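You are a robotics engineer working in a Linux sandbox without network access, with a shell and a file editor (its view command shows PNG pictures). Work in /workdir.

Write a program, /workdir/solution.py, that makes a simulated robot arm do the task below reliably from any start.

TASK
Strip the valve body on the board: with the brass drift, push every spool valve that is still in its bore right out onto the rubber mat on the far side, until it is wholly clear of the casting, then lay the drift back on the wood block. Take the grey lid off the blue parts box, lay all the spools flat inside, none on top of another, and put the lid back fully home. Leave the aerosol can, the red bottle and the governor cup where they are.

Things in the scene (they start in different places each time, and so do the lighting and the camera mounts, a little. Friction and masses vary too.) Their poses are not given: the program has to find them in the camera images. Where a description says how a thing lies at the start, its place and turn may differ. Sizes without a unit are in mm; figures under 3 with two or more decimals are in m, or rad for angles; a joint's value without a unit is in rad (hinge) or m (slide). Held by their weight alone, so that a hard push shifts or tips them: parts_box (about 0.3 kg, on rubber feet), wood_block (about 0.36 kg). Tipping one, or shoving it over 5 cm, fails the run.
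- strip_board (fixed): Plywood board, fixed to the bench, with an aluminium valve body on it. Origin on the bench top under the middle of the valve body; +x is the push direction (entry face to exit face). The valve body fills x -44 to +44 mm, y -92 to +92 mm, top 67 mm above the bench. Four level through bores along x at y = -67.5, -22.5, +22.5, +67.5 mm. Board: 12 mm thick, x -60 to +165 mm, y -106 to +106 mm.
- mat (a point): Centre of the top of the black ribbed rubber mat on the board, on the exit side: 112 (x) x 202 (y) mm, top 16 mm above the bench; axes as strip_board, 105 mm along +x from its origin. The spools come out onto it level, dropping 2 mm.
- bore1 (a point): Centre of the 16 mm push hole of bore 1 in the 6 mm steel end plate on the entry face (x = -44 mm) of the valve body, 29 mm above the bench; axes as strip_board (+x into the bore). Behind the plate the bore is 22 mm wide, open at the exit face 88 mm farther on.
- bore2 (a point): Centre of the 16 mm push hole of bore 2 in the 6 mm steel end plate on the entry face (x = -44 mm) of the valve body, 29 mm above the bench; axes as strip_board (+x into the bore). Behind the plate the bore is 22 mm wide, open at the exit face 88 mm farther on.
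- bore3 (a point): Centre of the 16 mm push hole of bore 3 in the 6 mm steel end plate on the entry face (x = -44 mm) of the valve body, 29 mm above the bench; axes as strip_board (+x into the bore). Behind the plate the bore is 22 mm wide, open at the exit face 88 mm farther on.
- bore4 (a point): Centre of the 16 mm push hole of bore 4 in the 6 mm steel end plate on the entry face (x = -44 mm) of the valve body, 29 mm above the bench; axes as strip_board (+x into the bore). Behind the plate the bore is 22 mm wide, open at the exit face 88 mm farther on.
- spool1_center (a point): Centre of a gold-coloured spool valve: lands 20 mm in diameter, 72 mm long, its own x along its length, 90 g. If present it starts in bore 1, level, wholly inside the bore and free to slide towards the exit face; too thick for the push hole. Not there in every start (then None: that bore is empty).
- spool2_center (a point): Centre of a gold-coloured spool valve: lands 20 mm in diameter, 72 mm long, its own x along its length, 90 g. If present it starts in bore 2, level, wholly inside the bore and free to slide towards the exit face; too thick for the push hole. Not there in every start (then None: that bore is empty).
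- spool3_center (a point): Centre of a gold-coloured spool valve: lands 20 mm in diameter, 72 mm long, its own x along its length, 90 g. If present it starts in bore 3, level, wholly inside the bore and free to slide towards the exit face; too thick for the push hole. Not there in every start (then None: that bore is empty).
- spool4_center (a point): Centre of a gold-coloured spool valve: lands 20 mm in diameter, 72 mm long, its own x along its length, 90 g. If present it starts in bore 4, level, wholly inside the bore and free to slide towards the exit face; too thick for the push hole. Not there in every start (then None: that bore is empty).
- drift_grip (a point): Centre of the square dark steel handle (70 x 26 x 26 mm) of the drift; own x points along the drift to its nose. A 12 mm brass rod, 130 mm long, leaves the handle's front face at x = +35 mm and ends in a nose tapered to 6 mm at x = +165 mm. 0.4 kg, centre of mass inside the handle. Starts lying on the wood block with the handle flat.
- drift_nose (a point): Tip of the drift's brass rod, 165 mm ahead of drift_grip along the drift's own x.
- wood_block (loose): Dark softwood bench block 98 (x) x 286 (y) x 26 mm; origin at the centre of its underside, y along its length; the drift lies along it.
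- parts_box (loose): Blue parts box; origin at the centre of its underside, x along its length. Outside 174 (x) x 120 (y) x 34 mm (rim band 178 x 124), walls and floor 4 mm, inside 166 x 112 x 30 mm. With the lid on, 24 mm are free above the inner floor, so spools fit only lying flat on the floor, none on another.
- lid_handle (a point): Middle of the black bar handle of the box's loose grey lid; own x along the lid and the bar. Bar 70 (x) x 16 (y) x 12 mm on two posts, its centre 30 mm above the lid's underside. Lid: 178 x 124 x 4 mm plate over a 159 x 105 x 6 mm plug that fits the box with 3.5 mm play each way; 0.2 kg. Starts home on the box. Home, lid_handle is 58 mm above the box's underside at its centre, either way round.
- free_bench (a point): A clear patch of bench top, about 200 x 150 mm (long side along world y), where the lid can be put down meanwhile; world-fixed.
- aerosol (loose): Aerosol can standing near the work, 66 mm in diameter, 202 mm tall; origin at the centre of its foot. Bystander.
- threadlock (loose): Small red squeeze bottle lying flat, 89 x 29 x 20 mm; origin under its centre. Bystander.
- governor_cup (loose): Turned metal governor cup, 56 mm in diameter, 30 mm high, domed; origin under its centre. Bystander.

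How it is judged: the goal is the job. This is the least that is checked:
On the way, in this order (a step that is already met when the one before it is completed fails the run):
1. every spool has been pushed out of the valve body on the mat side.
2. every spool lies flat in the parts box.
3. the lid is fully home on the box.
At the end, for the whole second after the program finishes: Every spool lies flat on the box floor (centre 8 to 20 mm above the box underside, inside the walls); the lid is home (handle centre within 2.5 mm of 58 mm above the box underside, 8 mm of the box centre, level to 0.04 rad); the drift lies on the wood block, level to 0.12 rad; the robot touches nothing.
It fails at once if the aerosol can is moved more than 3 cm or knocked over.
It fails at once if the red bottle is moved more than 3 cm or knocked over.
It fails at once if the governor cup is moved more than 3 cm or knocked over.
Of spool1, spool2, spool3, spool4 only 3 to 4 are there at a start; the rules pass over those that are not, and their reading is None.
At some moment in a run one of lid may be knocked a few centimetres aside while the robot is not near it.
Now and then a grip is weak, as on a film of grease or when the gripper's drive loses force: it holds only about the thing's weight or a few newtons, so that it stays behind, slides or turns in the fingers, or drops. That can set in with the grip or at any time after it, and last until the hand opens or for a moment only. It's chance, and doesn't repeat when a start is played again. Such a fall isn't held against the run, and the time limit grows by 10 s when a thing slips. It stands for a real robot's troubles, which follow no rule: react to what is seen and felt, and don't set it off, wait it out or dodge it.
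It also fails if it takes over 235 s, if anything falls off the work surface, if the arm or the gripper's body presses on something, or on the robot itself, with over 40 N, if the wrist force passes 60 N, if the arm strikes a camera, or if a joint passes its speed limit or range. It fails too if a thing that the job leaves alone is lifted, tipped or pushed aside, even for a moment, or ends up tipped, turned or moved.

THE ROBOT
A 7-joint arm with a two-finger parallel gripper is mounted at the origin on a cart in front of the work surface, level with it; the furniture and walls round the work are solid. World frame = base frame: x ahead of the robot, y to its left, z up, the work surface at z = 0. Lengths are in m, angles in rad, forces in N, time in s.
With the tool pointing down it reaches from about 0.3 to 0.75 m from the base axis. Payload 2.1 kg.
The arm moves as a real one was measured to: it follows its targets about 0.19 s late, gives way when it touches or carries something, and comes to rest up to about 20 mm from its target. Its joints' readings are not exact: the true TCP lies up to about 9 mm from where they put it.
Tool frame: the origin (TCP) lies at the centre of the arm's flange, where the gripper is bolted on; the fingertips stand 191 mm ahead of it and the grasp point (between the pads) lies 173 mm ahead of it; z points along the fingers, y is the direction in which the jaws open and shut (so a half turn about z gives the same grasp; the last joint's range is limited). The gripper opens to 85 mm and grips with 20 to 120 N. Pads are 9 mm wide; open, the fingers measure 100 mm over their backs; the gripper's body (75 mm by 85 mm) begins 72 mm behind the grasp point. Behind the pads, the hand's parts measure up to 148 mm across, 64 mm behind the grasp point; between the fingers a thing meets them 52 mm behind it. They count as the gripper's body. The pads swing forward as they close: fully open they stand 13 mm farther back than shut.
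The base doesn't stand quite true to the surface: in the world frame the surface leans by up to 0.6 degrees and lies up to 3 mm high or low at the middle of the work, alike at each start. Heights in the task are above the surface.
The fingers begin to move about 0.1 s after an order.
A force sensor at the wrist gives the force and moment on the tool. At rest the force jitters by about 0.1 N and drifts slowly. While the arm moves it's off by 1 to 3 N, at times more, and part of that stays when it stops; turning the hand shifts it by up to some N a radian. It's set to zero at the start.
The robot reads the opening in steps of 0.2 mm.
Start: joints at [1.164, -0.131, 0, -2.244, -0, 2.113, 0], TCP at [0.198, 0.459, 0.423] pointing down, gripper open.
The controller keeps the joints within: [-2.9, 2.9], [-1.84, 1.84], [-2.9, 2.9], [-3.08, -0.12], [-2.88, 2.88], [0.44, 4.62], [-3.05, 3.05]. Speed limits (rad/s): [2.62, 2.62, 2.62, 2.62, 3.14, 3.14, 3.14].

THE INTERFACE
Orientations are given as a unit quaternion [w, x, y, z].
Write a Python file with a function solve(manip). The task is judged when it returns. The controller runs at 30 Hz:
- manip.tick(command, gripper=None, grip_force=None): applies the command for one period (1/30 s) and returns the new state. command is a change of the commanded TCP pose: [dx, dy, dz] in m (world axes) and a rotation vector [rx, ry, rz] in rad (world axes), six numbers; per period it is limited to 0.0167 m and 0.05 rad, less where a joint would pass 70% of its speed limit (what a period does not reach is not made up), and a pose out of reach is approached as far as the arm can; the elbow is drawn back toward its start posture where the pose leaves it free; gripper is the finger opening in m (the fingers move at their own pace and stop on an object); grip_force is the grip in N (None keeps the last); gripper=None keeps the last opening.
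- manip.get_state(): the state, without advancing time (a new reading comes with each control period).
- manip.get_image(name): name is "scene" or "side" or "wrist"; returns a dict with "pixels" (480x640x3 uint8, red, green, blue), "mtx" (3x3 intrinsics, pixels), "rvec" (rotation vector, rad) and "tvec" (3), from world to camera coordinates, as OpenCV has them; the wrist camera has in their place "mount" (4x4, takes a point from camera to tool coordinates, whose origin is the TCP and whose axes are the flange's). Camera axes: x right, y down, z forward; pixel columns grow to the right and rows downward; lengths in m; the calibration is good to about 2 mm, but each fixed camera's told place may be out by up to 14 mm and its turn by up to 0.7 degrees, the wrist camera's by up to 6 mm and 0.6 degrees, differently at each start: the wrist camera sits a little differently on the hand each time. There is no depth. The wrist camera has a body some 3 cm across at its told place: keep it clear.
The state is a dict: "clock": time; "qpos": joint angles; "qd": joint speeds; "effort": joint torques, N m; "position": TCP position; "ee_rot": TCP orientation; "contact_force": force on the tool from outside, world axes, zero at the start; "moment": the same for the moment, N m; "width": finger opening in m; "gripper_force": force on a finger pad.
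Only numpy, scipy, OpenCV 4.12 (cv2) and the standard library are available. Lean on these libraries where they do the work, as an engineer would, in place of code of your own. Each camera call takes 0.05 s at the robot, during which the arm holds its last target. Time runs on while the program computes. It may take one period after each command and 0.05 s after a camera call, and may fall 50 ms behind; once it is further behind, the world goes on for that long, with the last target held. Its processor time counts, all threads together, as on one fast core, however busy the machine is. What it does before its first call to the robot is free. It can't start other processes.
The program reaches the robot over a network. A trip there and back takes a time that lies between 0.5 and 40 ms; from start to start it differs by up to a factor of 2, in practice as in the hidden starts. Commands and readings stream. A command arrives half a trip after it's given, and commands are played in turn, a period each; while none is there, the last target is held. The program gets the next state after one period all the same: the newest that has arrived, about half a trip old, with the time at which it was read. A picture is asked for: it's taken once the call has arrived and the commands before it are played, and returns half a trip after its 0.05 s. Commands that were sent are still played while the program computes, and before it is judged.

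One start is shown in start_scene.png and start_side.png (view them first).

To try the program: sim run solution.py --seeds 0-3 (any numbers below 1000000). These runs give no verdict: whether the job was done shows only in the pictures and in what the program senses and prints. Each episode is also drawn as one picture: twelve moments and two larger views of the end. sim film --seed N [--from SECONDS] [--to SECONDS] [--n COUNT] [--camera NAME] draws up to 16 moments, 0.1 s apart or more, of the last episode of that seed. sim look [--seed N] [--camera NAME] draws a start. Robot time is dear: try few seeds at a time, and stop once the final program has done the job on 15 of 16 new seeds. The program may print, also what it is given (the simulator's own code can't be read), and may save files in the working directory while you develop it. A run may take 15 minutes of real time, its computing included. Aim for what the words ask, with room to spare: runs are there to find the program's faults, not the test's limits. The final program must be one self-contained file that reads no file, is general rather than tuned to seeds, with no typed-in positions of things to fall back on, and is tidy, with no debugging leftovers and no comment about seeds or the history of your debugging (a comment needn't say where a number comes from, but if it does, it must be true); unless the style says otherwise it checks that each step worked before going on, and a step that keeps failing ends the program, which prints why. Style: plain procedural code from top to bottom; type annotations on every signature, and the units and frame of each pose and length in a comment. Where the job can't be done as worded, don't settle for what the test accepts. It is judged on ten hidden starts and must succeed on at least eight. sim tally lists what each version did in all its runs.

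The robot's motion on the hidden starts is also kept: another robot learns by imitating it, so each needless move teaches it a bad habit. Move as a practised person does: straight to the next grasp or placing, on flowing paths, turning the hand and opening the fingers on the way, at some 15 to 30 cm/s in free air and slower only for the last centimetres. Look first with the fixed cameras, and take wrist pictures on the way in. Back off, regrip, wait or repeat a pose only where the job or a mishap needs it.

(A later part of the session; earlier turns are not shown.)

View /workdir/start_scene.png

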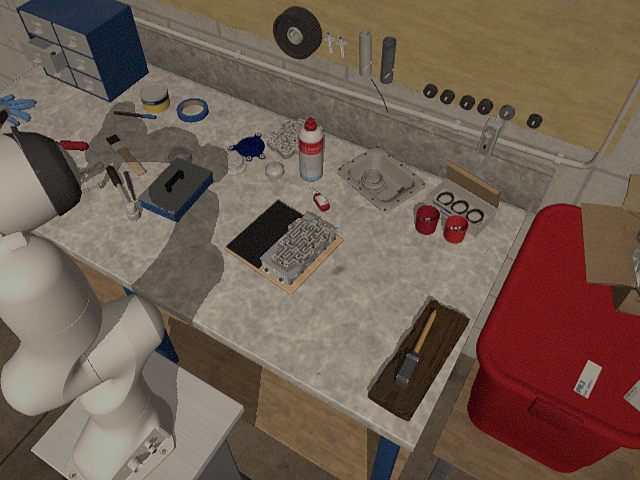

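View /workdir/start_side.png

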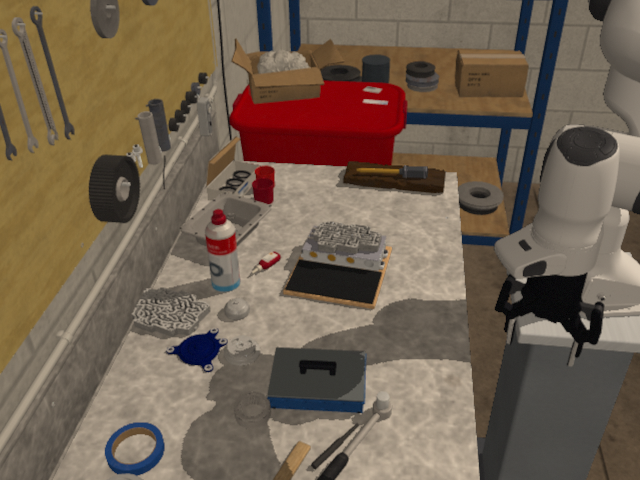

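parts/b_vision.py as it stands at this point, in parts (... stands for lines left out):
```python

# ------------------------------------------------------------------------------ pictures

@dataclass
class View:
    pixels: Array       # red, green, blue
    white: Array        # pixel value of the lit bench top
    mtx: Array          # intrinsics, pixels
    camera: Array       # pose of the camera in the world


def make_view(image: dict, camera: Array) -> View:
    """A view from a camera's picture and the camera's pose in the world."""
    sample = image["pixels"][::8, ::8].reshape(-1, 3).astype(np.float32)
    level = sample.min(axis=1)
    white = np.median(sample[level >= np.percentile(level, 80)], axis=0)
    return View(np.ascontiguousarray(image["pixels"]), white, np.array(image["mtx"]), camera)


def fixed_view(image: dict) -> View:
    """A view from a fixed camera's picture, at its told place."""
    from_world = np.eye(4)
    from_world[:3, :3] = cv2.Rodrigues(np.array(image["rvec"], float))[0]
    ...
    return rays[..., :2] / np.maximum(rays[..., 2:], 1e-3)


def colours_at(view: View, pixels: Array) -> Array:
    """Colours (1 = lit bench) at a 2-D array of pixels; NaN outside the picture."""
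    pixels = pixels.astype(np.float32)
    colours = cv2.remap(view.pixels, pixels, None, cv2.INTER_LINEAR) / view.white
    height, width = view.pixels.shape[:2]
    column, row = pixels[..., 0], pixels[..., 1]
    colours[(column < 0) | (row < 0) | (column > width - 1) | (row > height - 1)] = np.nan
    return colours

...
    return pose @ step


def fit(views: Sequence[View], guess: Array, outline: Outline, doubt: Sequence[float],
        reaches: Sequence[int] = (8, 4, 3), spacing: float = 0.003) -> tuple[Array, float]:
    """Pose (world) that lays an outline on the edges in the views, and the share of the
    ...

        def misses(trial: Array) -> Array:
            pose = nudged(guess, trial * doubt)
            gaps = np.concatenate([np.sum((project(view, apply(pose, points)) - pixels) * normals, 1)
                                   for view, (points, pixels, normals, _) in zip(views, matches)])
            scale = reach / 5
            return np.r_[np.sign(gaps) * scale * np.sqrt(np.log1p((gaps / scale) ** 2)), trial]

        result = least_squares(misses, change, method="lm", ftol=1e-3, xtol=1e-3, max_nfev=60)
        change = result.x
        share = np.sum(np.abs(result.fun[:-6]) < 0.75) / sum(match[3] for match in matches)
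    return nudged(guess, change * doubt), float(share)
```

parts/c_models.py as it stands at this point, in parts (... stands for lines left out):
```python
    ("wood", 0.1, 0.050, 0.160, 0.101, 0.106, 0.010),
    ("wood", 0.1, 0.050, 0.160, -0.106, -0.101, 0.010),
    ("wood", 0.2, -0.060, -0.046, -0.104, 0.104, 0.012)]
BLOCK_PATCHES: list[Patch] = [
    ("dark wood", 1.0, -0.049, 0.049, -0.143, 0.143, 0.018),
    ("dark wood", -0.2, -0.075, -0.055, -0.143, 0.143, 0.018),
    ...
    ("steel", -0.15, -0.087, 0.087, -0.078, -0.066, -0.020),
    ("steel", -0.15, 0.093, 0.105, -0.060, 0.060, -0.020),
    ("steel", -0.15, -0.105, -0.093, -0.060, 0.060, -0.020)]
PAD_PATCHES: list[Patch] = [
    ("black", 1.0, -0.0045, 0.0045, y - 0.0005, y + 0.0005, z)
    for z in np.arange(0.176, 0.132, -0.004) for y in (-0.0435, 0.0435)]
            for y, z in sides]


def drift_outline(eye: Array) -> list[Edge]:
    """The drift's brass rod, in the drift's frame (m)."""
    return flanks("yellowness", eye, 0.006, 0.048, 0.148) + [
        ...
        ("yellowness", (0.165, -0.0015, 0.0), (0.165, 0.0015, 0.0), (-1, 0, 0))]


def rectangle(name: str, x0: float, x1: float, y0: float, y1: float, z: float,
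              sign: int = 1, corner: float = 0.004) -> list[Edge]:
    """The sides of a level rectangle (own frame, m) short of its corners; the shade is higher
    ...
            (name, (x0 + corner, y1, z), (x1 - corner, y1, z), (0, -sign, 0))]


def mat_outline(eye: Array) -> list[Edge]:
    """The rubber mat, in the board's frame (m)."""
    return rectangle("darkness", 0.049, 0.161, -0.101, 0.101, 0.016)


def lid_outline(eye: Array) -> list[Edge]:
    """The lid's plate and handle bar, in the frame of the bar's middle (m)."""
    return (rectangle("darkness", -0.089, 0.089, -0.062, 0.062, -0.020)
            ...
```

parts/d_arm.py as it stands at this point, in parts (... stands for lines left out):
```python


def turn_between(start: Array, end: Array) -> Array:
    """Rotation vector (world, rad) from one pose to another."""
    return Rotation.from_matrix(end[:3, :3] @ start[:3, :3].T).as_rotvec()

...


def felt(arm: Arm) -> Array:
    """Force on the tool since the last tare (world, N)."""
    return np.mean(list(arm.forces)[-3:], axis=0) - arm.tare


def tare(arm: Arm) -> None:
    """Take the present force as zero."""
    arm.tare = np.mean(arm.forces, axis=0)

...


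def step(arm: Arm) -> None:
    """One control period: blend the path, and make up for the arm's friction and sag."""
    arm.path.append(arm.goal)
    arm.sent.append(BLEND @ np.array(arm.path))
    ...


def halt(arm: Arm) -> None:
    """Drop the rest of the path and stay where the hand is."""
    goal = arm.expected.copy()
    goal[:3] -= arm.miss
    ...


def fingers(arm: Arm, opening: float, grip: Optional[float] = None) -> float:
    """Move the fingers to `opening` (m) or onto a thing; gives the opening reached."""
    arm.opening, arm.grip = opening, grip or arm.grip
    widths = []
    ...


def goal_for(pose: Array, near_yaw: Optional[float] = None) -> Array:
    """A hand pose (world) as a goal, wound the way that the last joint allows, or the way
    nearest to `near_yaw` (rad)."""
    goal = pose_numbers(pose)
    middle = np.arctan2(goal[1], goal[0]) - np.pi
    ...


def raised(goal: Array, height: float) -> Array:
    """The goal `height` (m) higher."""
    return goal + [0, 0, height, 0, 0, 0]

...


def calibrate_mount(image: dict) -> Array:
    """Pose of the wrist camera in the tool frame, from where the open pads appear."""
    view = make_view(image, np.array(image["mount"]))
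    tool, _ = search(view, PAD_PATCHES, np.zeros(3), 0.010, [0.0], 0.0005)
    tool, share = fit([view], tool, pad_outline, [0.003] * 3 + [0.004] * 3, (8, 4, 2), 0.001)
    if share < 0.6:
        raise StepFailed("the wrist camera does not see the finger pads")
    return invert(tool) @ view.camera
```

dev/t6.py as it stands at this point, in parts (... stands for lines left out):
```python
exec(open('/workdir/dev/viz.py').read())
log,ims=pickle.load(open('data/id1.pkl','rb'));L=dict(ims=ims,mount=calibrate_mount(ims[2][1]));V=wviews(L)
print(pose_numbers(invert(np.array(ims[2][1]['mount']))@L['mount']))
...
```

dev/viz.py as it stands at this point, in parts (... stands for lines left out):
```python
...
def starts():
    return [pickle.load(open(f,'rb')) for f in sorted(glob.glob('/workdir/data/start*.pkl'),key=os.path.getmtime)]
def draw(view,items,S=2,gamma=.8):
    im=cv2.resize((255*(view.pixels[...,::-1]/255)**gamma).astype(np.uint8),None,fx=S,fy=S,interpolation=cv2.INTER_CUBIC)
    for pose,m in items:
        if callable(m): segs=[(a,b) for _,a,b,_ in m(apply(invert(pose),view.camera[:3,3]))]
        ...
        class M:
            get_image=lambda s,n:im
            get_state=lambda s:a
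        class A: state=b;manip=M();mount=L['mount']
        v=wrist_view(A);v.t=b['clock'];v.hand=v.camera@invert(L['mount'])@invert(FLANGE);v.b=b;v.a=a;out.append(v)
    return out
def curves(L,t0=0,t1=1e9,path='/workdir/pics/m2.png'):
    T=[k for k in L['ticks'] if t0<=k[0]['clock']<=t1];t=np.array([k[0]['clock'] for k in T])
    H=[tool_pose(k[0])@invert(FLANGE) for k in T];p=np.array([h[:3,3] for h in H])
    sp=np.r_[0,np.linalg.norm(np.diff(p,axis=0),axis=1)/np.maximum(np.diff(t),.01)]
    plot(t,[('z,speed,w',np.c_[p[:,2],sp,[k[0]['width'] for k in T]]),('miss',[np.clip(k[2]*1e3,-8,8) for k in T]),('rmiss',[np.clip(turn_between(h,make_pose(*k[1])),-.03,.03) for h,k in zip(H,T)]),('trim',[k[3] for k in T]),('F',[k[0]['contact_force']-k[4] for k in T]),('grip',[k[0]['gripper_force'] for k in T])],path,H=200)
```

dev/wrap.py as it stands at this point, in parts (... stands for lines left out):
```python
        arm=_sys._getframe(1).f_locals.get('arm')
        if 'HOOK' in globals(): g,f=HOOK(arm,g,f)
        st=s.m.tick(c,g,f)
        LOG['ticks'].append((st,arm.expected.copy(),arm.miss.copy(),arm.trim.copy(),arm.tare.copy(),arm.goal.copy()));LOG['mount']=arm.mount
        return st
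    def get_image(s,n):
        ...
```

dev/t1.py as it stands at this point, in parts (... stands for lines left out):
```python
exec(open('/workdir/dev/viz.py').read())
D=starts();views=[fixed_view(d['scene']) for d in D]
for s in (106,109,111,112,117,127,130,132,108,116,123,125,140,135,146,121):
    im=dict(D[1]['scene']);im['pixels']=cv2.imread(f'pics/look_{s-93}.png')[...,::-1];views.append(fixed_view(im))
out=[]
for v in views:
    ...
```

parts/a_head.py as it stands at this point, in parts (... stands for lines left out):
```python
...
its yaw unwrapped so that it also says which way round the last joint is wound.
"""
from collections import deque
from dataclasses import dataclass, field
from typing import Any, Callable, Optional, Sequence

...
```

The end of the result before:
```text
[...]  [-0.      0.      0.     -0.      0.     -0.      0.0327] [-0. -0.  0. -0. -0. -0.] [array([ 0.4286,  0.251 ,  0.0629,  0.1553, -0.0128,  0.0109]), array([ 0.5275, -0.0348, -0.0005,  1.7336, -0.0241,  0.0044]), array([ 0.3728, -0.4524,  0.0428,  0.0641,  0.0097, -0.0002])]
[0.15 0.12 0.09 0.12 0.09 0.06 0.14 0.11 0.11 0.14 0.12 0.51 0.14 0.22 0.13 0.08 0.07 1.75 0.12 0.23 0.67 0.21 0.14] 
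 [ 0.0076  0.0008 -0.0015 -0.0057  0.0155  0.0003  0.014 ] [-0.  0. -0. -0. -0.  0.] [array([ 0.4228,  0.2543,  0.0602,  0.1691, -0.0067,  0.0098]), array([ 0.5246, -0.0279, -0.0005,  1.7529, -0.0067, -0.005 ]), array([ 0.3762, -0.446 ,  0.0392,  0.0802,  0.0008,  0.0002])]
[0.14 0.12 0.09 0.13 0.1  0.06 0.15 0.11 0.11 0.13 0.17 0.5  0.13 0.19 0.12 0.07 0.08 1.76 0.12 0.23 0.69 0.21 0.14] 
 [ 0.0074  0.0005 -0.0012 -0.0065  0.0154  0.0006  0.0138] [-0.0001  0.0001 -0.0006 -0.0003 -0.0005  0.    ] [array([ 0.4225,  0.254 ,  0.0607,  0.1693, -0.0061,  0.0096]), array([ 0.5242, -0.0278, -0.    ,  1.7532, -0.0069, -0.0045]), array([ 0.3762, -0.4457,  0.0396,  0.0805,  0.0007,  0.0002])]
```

```bash
cd /workdir; export OPENBLAS_NUM_THREADS=1; python3 - <<'E'
s=open('parts/b_vision.py').read()
a=s.index('@dataclass\nclass View');b=s.index('def fixed_view')
s=s[:a]+'''@dataclass
class View:
    colours: Array      # red, green, blue, 1 for the lit bench top; NaN where the hand is
    mtx: Array          # intrinsics, pixels
    camera: Array       # pose of the camera in the world
    joints: Optional[Array] = None      # joint readings (rad) when a wrist picture was taken


def make_view(image: dict, camera: Array) -> View:
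    """A view from a camera's picture and the camera's pose in the world."""
    sample = image["pixels"][::8, ::8].reshape(-1, 3)
    level = sample.min(axis=1)
    white = np.median(sample[level >= np.percentile(level, 80)], axis=0)
    colours = cv2.transform(np.ascontiguousarray(image["pixels"], np.float32), np.diag(1 / white))
    return View(colours, np.array(image["mtx"]), camera)


'''+s[b:]
a=s.index('def colours_at');b=s.index('def ramp')
s=s[:a]+'''def colours_at(view: View, pixels: Array) -> Array:
    """Colours at a 2-D array of pixels; NaN outside the picture."""
    return cv2.remap(view.colours, pixels.astype(np.float32), None, cv2.INTER_LINEAR,
                     borderValue=(np.nan,) * 3)


'''+s[b:]
s=s.replace('''def fit(views''','''def edge_gaps(view: View, pose: Array, match: tuple) -> Array:
    """How far (pixels) a thing at `pose` (world) would lie from the edges found for it."""
    points, pixels, normals, _ = match
    return np.sum((project(view, apply(pose, points)) - pixels) * normals, axis=1)


def softened(gaps: Array, scale: float) -> Array:
    """Gaps (pixels) shrunk beyond `scale`, so that stray edges carry little weight."""
    return np.sign(gaps) * scale * np.sqrt(np.log1p((gaps / scale) ** 2))


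def fit(views''')
a=s.index('            gaps = np.concatenate([np.sum');b=s.index('        result = least')
s=s[:a]+'''            gaps = [edge_gaps(view, pose, match) for view, match in zip(views, matches)]
            return np.r_[softened(np.concatenate(gaps), reach / 5), trial]

'''+s[b:]
s=s.replace("np.abs(result.fun[:-6]) < 0.75","np.abs(result.fun[:-6]) < softened(1.2, reach / 5)")
open('parts/b_vision.py','w').write(s)

s=open('parts/c_models.py').read()
a=s.index('def drift_outline');b=s.index('def rectangle')
s=s[:a]+'''def rod_outline(eye: Array) -> list[Edge]:
    """The drift's brass rod and its two ends, in the drift's frame (m).  Shading makes the
    rod look a little thinner than it is."""
    ends: list[Edge] = [
        ("yellowness", (0.0448, -0.003, 0.0056), (0.0448, 0.003, 0.0056), (1, 0, 0)),
        ("yellowness", (0.165, -0.0015, 0.002), (0.165, 0.0015, 0.002), (-1, 0, 0))]
    return flanks("yellowness", eye, 0.0058, 0.050, 0.148) + 8 * ends


def drift_outline(eye: Array) -> list[Edge]:
    """The rod and the four bright rings on the handle, in the drift's frame (m)."""
    rings = [(ring + side * 0.0008, side) for ring in (-0.029, -0.025, 0.025, 0.029)
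             for side in (-1, 1)]
    return rod_outline(eye) + 2 * [("darkness", (x, -0.008, 0.013), (x, 0.008, 0.013), (side, 0, 0))
                                   for x, side in rings]


'''+s[b:]
a=s.index('def mat_outline');b=s.index('def lid_outline')
s=s[:a]+'''def board_outline(eye: Array) -> list[Edge]:
    """What the casting leaves in sight of the mat and of the plywood ledge before the entry
    face, in the board's frame (m)."""
    edges: list[Edge] = []
    if eye[0] > 0.06:
        edges += rectangle("darkness", 0.049, 0.161, -0.101, 0.101, 0.016)
    elif eye[0] > -0.08:
        edges += rectangle("darkness", 0.080, 0.161, -0.101, 0.101, 0.016)[1:]
    if eye[0] < -0.02:
        z = 0.001 if eye[0] < -0.06 else 0.011
        edges += [("warmth", (-0.060, -0.1, z), (-0.060, 0.1, z), (1, 0, 0))]
        for side in (-1, 1):
            y, z = side * 0.106, 0.001 if side * eye[1] > 0.106 else 0.011
            edges += 6 * [("warmth", (-0.056, y, z), (-0.044, y, z), (0, -side, 0))]
    return edges


'''+s[b:]
s=s.replace('''BLOCK_PATCHES''','''LEDGE_PATCHES: list[Patch] = [
    ("wood", 1.0, -0.060, -0.044, -0.106, 0.106, 0.012),
    ("wood", -0.5, -0.078, -0.066, -0.106, 0.106, 0.012),
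    ("wood", -0.5, -0.038, -0.026, -0.090, 0.090, 0.012),
    ("wood", -0.2, -0.060, -0.044, 0.107, 0.125, 0.012),
    ("wood", -0.2, -0.060, -0.044, -0.125, -0.107, 0.012)]
BLOCK_PATCHES''')
s=s.replace('''PAD_PATCHES''','''BOX_PATCHES: list[Patch] = [
    ("blue", 1.0, -0.087, 0.087, -0.065, -0.055, 0.017),
    ("blue", 1.0, -0.087, 0.087, 0.055, 0.065, 0.017),
    ("blue", 0.7, -0.092, -0.082, -0.060, 0.060, 0.017),
    ("blue", 0.7, 0.082, 0.092, -0.060, 0.060, 0.017),
    ("blue", -1.0, -0.080, 0.080, -0.055, 0.055, 0.038),
    ("steel", 0.6, -0.087, 0.087, -0.060, 0.060, 0.038),
    ("black", 0.3, -0.034, 0.034, -0.007, 0.007, 0.060)]
PAD_PATCHES''',1)
open('parts/c_models.py','w').write(s)
E
cat > parts/d_arm.py <<'E'


# ------------------------------------------------------------------------------ the arm
PERIOD = 1 / 30
FLANGE = make_pose(z=0.173, pitch=np.pi)    # the tool frame in the hand frame, and the reverse
BLEND = np.hanning(13)[1:-1] / np.hanning(13).sum()     # rounds off the corners of a path
FAST, BRISK, GENTLE, CREEP = 0.27, 0.16, 0.08, 0.04     # m/s
TURN_RATE = 1.1                                         # rad/s
# Each joint's frame in the one before it, from its offset (m), rise (m) and twist (quarter turns).
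LINKS = [make_pose(offset, roll=twist * np.pi / 2) @ make_pose(z=rise) for offset, rise, twist in (
    (0, 0.333, 0), (0, 0, -1), (0, 0.316, 1), (0.0825, 0, 1), (-0.0825, 0.384, -1), (0, 0, 1),
    (0.088, 0, 1))]
LAST_LINK = make_pose(z=0.107)                          # the tool frame in the last joint's
# The arm's springs, dampers and friction, fitted to its recorded response.
TOOL_STIFFNESS = np.diag([380.0] * 3 + [9.6] * 3)                       # N/m, N m/rad
JOINT_STIFFNESS = np.diag([22.0, 16.5, 27.5, 13.7, 19.2, 13.7, 5.5])    # N m/rad
TOOL_DAMPING = np.array([37.0] * 3 + [1.3] * 3)                         # N s/m, N m s/rad
JOINT_DAMPING = np.array([2.6, 4.0, 3.2, 3.2, 2.0, 1.35, 0.66])         # N m s/rad
JOINT_FRICTION = np.array([1.09, 0.70, 0.76, 0.73, 0.51, 0.40, 0.33])   # N m


@dataclass
class Arm:
    manip: Any
    state: dict
    mount: Array        # pose of the wrist camera in the tool frame
    target: Array       # commanded pose of the tool frame in the world
    goal: Array         # the goal now being fed to the blend
    expected: Array     # the goal that the lagging hand should be passing now
    path: deque         # the last few goals, oldest first
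    sent: deque         # the last few blended goals, oldest first
    times: deque        # the clock (s) after each of those
    forces: deque       # the last few wrist forces, world, N
    tare: Array         # wrist force taken as zero, world, N
    offsets: Array      # true joint angles less their readings, rad
    lead: Array         # the target's modelled lead over the hand, world, m and rad
    trim: Array         # the target's learnt lead over the hand, world, m and rad
    tip: Array          # the point that is kept on course, hand frame, m
    miss: Array         # what the tip is off its course by, world, m
    load: float = 0.0       # weight in the hand, N
    opening: float = 0.085  # m
    grip: float = 60.0      # N


def joint_frames(joints: Array) -> Array:
    """Poses (world) of the seven joints and of the tool frame, at joint angles (rad)."""
    frames = [np.eye(4)]
    for link, cos, sin in zip(LINKS, np.cos(joints), np.sin(joints)):
        turn = [[cos, -sin, 0, 0], [sin, cos, 0, 0], [0, 0, 1, 0], [0, 0, 0, 1]]
        frames.append(frames[-1] @ link @ turn)
    return np.array(frames[1:] + [frames[-1] @ LAST_LINK])


def hand_pose(arm: Arm) -> Array:
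    """Pose of the hand in the world."""
    return joint_frames(arm.state["qpos"] + arm.offsets)[-1] @ FLANGE


def turn_between(start: Array, end: Array) -> Array:
    """Rotation vector (world, rad) from one pose to another."""
    return Rotation.from_matrix(end[:3, :3] @ start[:3, :3].T).as_rotvec()


def start_arm(manip: Any, mount: Array) -> Arm:
    """The arm at rest where it stands; `mount` is the wrist camera's pose in the tool frame."""
    state = manip.get_state()
    tool = joint_frames(state["qpos"])[-1]
    goal = goal_for(tool @ FLANGE)
    return Arm(manip, state, mount, tool, goal, goal, path=deque([goal] * len(BLEND), len(BLEND)),
               sent=deque([goal] * 12, 12), times=deque(state["clock"] + np.arange(-11, 1) * PERIOD, 12),
               forces=deque([np.zeros(3)], 8), tare=np.zeros(3), offsets=np.zeros(7),
               lead=np.zeros(6), trim=np.zeros(6), tip=np.zeros(3), miss=np.zeros(3))


def felt(arm: Arm) -> Array:
    """Force on the tool since the last tare (world, N)."""
    return np.median(list(arm.forces)[-3:], axis=0) - arm.tare


def tare(arm: Arm) -> None:
    """Take the present force as zero."""
    arm.tare = np.median(arm.forces, axis=0)


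def needed_lead(arm: Arm, velocity: Array) -> Array:
    """How far the target must lead the TCP (world; m, rad), beyond a plain lag, to move the
    arm and its load at a velocity (world; m/s, rad/s)."""
    frames = joint_frames(arm.state["qpos"])
    axes, origins, tool = frames[:-1, :3, 2], frames[:-1, :3, 3], frames[-1]
    jacobian = np.vstack([np.cross(axes, tool[:3, 3] - origins).T, axes.T])
    speeds = np.linalg.pinv(jacobian) @ velocity
    weight = np.array([0, 0, arm.load])
    wrench = TOOL_DAMPING * velocity + np.r_[weight, np.cross(tool[:3, 2] * FLANGE[2, 3], weight)]
    torques = (0.75 * JOINT_FRICTION * np.tanh(speeds / 0.016) + JOINT_DAMPING * speeds
               + jacobian.T @ wrench)
    stiffness = jacobian.T @ TOOL_STIFFNESS @ jacobian + JOINT_STIFFNESS
    return jacobian @ (np.linalg.solve(stiffness, torques) - arm.offsets) - 0.14 * velocity


def step(arm: Arm) -> None:
    """One control period: blend the path, and make up for the arm's friction and sag."""
    arm.path.append(arm.goal)
    arm.sent.append(BLEND @ np.array(arm.path))
    hand, expected = hand_pose(arm), make_pose(*arm.expected)
    arm.miss = apply(expected, arm.tip) - apply(hand, arm.tip)
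    error = np.r_[arm.miss, turn_between(hand, expected)]
    previous, wanted = (make_pose(*arm.sent[k]) @ FLANGE for k in (-2, -1))
    velocity = np.r_[wanted[:3, 3] - previous[:3, 3], turn_between(previous, wanted)] / PERIOD
    arm.lead += 0.17 * (needed_lead(arm, velocity + 4 * error) - arm.lead)
    arm.trim = np.clip(arm.trim + 0.7 * PERIOD * np.clip(error, -0.005, 0.005), -0.03, 0.03)
    ahead = arm.lead + arm.trim + np.repeat([0.33, 0.9], 3) * error
    wanted[:3, 3] += ahead[:3] + 3.6 * (arm.sent[-1] - 2 * arm.sent[-2] + arm.sent[-3])[:3]
    wanted[:3, :3] = Rotation.from_rotvec(ahead[3:]).as_matrix() @ wanted[:3, :3]
    shift, turn = wanted[:3, 3] - arm.target[:3, 3], turn_between(arm.target, wanted)
    shift *= 0.0165 / max(np.linalg.norm(shift), 0.0165)
    turn *= 0.049 / max(np.linalg.norm(turn), 0.049)
    arm.target[:3, 3] += shift
    arm.target[:3, :3] = Rotation.from_rotvec(turn).as_matrix() @ arm.target[:3, :3]
    arm.state = arm.manip.tick(np.r_[shift, turn], arm.opening, arm.grip)
    arm.forces.append(np.array(arm.state["contact_force"]))
    arm.times.append(arm.state["clock"])
    moments = arm.state["clock"] - np.array([0.125, 0.192, 0.259])
    arm.expected = np.array([np.interp(moments, arm.times, column).mean()
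                             for column in np.array(arm.sent).T])


def never() -> bool:
    """The stop condition of a move that is always carried through."""
    return False


def move(arm: Arm, goal: Array, speed: float, until: Callable[[], bool] = never) -> bool:
    """Head straight for a goal at `speed` (m/s).  Returns while the hand is still some 0.4 s
    behind, so that the next move flows out of this one; False if `until` cut it short."""
    start = arm.goal
    seconds = max(np.linalg.norm(goal[:3] - start[:3]) / speed,
                  np.linalg.norm(goal[3:] - start[3:]) / TURN_RATE, PERIOD)
    for arm.goal in np.linspace(start, goal, int(np.ceil(seconds / PERIOD)) + 1)[1:]:
        step(arm)
        if until():
            return False
    return True


def arrive(arm: Arm, within: float, until: Callable[[], bool] = never, patience: int = 24) -> bool:
    """Let the tip come `within` (m) of the last goal, for at most `patience` periods; False
    if `until` cut it short."""
    aim = apply(make_pose(*arm.goal), arm.tip)
    for _ in range(patience):
        if np.linalg.norm(aim - apply(hand_pose(arm), arm.tip)) < within:
            break
        step(arm)
        if until():
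            return False
    return True


def halt(arm: Arm) -> None:
    """Drop the rest of the path and stay where the hand is."""
    arm.goal = arm.expected = goal_for(hand_pose(arm), arm.goal[3])
    arm.path.extend([arm.goal] * len(arm.path))
    arm.sent.extend([arm.goal] * len(arm.sent))


def fingers(arm: Arm, opening: float) -> float:
    """Move the fingers to `opening` (m) or onto a thing; gives the opening reached."""
    arm.opening = opening
    widths = []
    while len(widths) < 6 or (abs(widths[-1] - widths[-2]) > 0.0003 and len(widths) < 40):
        step(arm)
        widths.append(arm.state["width"])
    return widths[-1]


def goal_for(pose: Array, near_yaw: Optional[float] = None) -> Array:
    """A hand pose (world) as a goal, wound the way that the last joint allows, or the way
    nearest to `near_yaw` (rad)."""
    goal = pose_numbers(pose)
    middle = np.arctan2(goal[1], goal[0]) - np.pi
    if near_yaw is None:
        goal[3] = middle + np.clip(wrap(goal[3] - middle), -2.9, 2.9)
    else:
        goal[3] = near_yaw + wrap(goal[3] - near_yaw)
    return goal


def raised(goal: Array, height: float) -> Array:
    """The goal `height` (m) higher."""
    return goal + [0, 0, height, 0, 0, 0]


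def wrist_view(arm: Arm) -> View:
    """A wrist picture, posed as at the moment it was taken, with the fingers blanked out."""
    before = arm.state
    image = arm.manip.get_image("wrist")
    after = arm.manip.get_state()
    share = 1 - 0.05 / max(after["clock"] - before["clock"], 0.05)
    view = make_view(image, arm.mount)
    for side in (-1, 1):
        half = after["width"] / 2
        finger = [(-0.006, half, 0.191), (0.005, half, 0.133), (0.008, half * 0.6, 0.110),
                  (0.0, -0.001, 0.110), (0.02, -0.001, 0.100), (0.02, 0.09, 0.100),
                  (-0.016, 0.085, 0.120), (-0.016, half + 0.02, 0.150), (-0.008, half + 0.012, 0.191)]
        polygon = project(view, np.array(finger) * [1, side, 1])
        cv2.fillPoly(view.colours, [np.round(polygon).astype(np.int32)], (np.nan,) * 3)
    view.joints = before["qpos"] + share * (after["qpos"] - before["qpos"])
    return reposed(arm, view)


def reposed(arm: Arm, view: View) -> View:
    """A wrist view with the camera's pose (world) as the present calibration has it."""
    return replace(view, camera=joint_frames(view.joints + arm.offsets)[-1] @ arm.mount)


def hand_in(arm: Arm, view: View) -> Array:
    """Pose of the hand in the world when a wrist picture was taken."""
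    return view.camera @ invert(arm.mount) @ FLANGE


def calibrate_mount(image: dict) -> Array:
    """Pose of the wrist camera in the tool frame, from where the open pads appear."""
    view = make_view(image, np.array(image["mount"]))
    tool, _ = search(view, PAD_PATCHES, np.zeros(3), 0.010, [0.0], 0.0005)
    tool, share = fit([view], tool, pad_outline, [0.003] * 3 + [0.004] * 3, (8, 4, 2), 0.001)
    if share < 0.6:
        raise StepFailed("the wrist camera does not see the finger pads")
    return invert(tool) @ view.camera
E
sed -i 's/from dataclasses import dataclass, field/from dataclasses import dataclass, replace/' parts/a_head.py
python3 - <<'E'
s=open('dev/viz.py').read()
s=s.replace("(255*(view.pixels[...,::-1]/255)**gamma)","(255*np.clip(np.nan_to_num(view.colours[...,::-1],nan=.05)*.85,0,1)**gamma)")
s=s.replace("mount=L['mount']\n","mount=L['mount'];offsets=L.get('offsets',np.zeros(7))\n").replace("v.hand=v.camera@invert(L['mount'])@invert(FLANGE)","v.hand=hand_in(A,v)")
s=s.replace("H=[tool_pose(k[0])@invert(FLANGE) for k in T]","H=[joint_frames(k[0]['qpos']+k[6])[-1]@FLANGE for k in T]")
open('dev/viz.py','w').write(s)
s=open('dev/wrap.py').read()
s=s.replace("arm.goal.copy()));LOG['mount']=arm.mount","arm.goal.copy(),arm.offsets.copy()));LOG['mount']=arm.mount;LOG['offsets']=arm.offsets")
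open('dev/wrap.py','w').write(s)
E
cat > dev/t10.py <<'E'
exec(open('/workdir/dev/viz.py').read())
R=load('1915e0');W=wviews(R);N=dict(R['notes']);d=N['drift'].copy();d[2,3]=.040
for v in W[1:5]:
    t=time.process_time()
    p,sh=fit([v],d,rod_outline,[.005,.005,.005,1e-4,.003,.05],(10,4));print(pose_numbers(p)*1e3,sh)
    p,sh=fit([v],p,drift_outline,[.005,.005,.005,1e-4,.003,.05],(2,2));print('   ',pose_numbers(p)*1e3,sh,time.process_time()-t)
held=make_pose(*(pose_numbers(invert(W[4].hand)@p)*[1,0,1,0,1,0]))
for v in W[5:]:
    g=v.hand@held
    p,sh=fit([v],g,rod_outline,[.003,.002,.001,1e-4,.003,.02],(8,));p,sh=fit([v],p,drift_outline,[.003,.002,.003,1e-4,.05,.02],(3,2));h=invert(v.hand)@p;print(pose_numbers(h)*1e3,apply(h,[.165,0,0])*1e3,round(sh,2))
for t in(10.3,21):
    k=min(R['ticks'],key=lambda k:abs(k[0]['clock']-t))[0];print(k['contact_force'],k['moment'],k['position'])
out=[draw(W[i],[],1) for i in(1,3,9)]
D=starts();views=[fixed_view(x['scene']) for x in D]
for s in range(100,148):
    im=dict(D[1]['scene']);im['pixels']=cv2.imread(f'pics/look_{s-93}.png')[...,::-1];views.append(fixed_view(im))
sheet(out,3,'pics/m2.png');out=[]
for v in views:
    t=time.process_time();W_=np.array([.52,0,0])
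    board,s1=search(v,BOARD_PATCHES,W_,(.16,.25),np.arange(0,2*np.pi,.2),.01)
    board,s1=search(v,BOARD_PATCHES,board[:3,3],.015,yaw_of(board)+np.arange(-.15,.16,.03),.004)
    block,s2=search(v,BLOCK_PATCHES,W_,(.16,.5),np.arange(0,np.pi,.2),.01)
    drift,s3=search(v,DRIFT_PATCHES,block[:3,3]+[0,0,.039],.13,np.arange(0,2*np.pi,.1),.006)
    box,s4=search(v,BOX_PATCHES,W_,(.16,.5),np.arange(0,np.pi,.15),.008)
    print(np.round([s1,s2,s3,s4,time.process_time()-t],2),end=' ')
    out.append(draw(v,[(board,BOARD_PATCHES[:1]),(block,BLOCK_PATCHES),(drift,DRIFT_PATCHES),(box,BOX_PATCHES[5:])],.75)[110:340,80:375])
sheet(out,7)
E
python3 dev/t10.py
```

View /workdir/pics/m.png

View /workdir/pics/m2.png

```text
[ 372.6629 -454.8114   42.1804   99.2027    0.0413   -0.    ] 1.0
    [ 372.6665 -454.8075   42.3246   99.2012    0.3056   -0.    ] 0.9545454545454546 0.02351703999999999
[ 373.5352 -453.3128   41.3984   98.9806    0.0197   -0.    ] 1.0
    [ 373.6872 -453.3056   42.0057   98.9213    0.1028   -0.0001] 0.95 0.029538956000000005
[ 374.2799 -452.1867   41.7725  100.2542    0.0025    0.    ] 1.0
    [ 374.403  -452.1883   41.9831  100.2852    0.4653   -0.    ] 0.9935064935064936 0.02468430999999993
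[ 375.5323 -452.7846   41.9512  107.7742   -0.0217    0.0002] 0.9848484848484849
    [ 375.4757 -452.7247   41.5577  107.3309    0.2633    0.0001] 0.9863013698630136 0.027760864999999968
[-8.7815  0.1187 -5.5886 -7.1155  2.3171 -0.0199] [156.2139  -1.0553  -5.9709] 0.89
[-8.8134  0.1815 -5.6615 -8.0084  4.8752 -0.0224] [156.1794  -1.1399  -6.4659] 1.0
[-9.3142  0.2791 -6.4128 -8.0793 17.0447 -0.0257] [155.6564  -1.0538  -9.225 ] 0.97
[-9.2204  0.2942 -6.3245 -7.9129 14.5049 -0.0246] [155.7571  -1.0113  -8.7177] 0.96
[-9.0755  0.236  -6.1213 -7.238  11.2528 -0.019 ] [155.9097  -0.9581  -7.978 ] 0.93
[-8.4286  0.1149 -5.2253 -7.2803  1.7719 -0.022 ] [156.5668  -1.0863  -5.5176] 0.88
[-9.1254  0.1579 -6.1501 -6.5045 13.3057 -0.0256] [155.8565  -0.9153  -8.3455] 0.95
[-8.9971  0.1419 -6.0541 -6.5733 11.7771 -0.0193] [155.9879  -0.9426  -7.9973] 1.0
[-0.8091  7.6711 -4.3894] [-0.0226  0.0099 -0.1252] [ 0.3865 -0.4576  0.299 ]
[-1.1746  7.943   1.1138] [-0.0557 -0.0913 -0.1248] [ 0.389  -0.4562  0.2947]
[0.82 0.67 1.18 1.41 0.87] [1.23 0.71 1.07 2.11 0.87] [1.18 0.72 1.22 1.98 0.87] [1.15 0.72 1.19 2.01 0.86] [1.19 0.74 1.13 1.84 0.85] [0.96 0.72 1.21 1.19 0.87] [1.05 0.72 1.16 1.83 0.87] [0.98 0.74 1.2  1.34 0.88] [1.08 0.72 0.99 2.24 0.88] [1.15 0.76 1.06 2.09 0.87] [1.15 0.74 1.21 1.81 0.87] [1.14 0.72 1.08 1.84 0.87] [1.14 0.74 1.18 2.1  0.87] [0.89 0.73 1.14 0.94 0.85] [1.13 0.71 1.24 2.12 0.86] [1.25 0.72 1.13 1.86 0.87] [1.15 0.74 1.35 2.   0.86] [1.15 0.53 0.92 2.02 0.86] [1.2  0.75 1.2  1.93 0.86] [1.18 0.72 1.16 2.15 0.86] [0.84 0.75 1.14 2.24 0.87] [1.1  0.68 1.11 2.17 0.86] [1.21 0.71 1.06 1.97 0.86] [1.05 0.72 1.25 1.56 0.87] [1.21 0.75 1.22 2.52 0.87] [0.84 0.63 0.95 1.83 0.87] [0.93 0.69 1.19 1.31 0.86] [1.02 0.69 1.14 1.94 0.85] [1.19 0.74 1.09 1.82 0.84] [1.18 0.74 1.19 1.91 0.84] [1.18 0.71 1.24 2.4  0.85] [1.1  0.74 1.28 1.72 0.84] [1.14 0.75 1.14 2.1  0.85] [0.92 0.69 1.17 1.17 0.86] [0.98 0.74 1.21 1.36 0.87] [0.91 0.66 1.19 1.35 0.88] [1.11 0.76 1.07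 2.07 0.86] [1.23 0.69 1.05 1.92 0.86] [0.81 0.65 1.15 0.82 0.86] [1.08 0.76 1.14 1.89 0.86] [1.22 0.77 1.19 2.47 0.86] [1.19 0.71 1.07 2.11 0.86] [1.24 0.79 1.16 2.24 0.88] [0.92 0.69 1.16 1.17 0.89] [1.12 0.73 1.23 2.09 0.89] [1.15 0.76 1.08 2.12 0.88] [1.13 0.7  1.34 2.05 0.87] [1.   0.69 1.11 1.88 0.87] [1.02 0.68 1.12 2.35 0.88] [1.12 0.7  1.15 2.06 0.87] [1.15 0.75 1.2  2.34 0.89] [1.18 0.71 1.13 2.05 0.88] [1.19 0.7  1.06 1.92 0.87] [1.13 0.73 1.25 2.1  0.88] [0.86 0.69 1.24 1.17 0.86] [1.17 0.74 1.15 2.   0.86]
```

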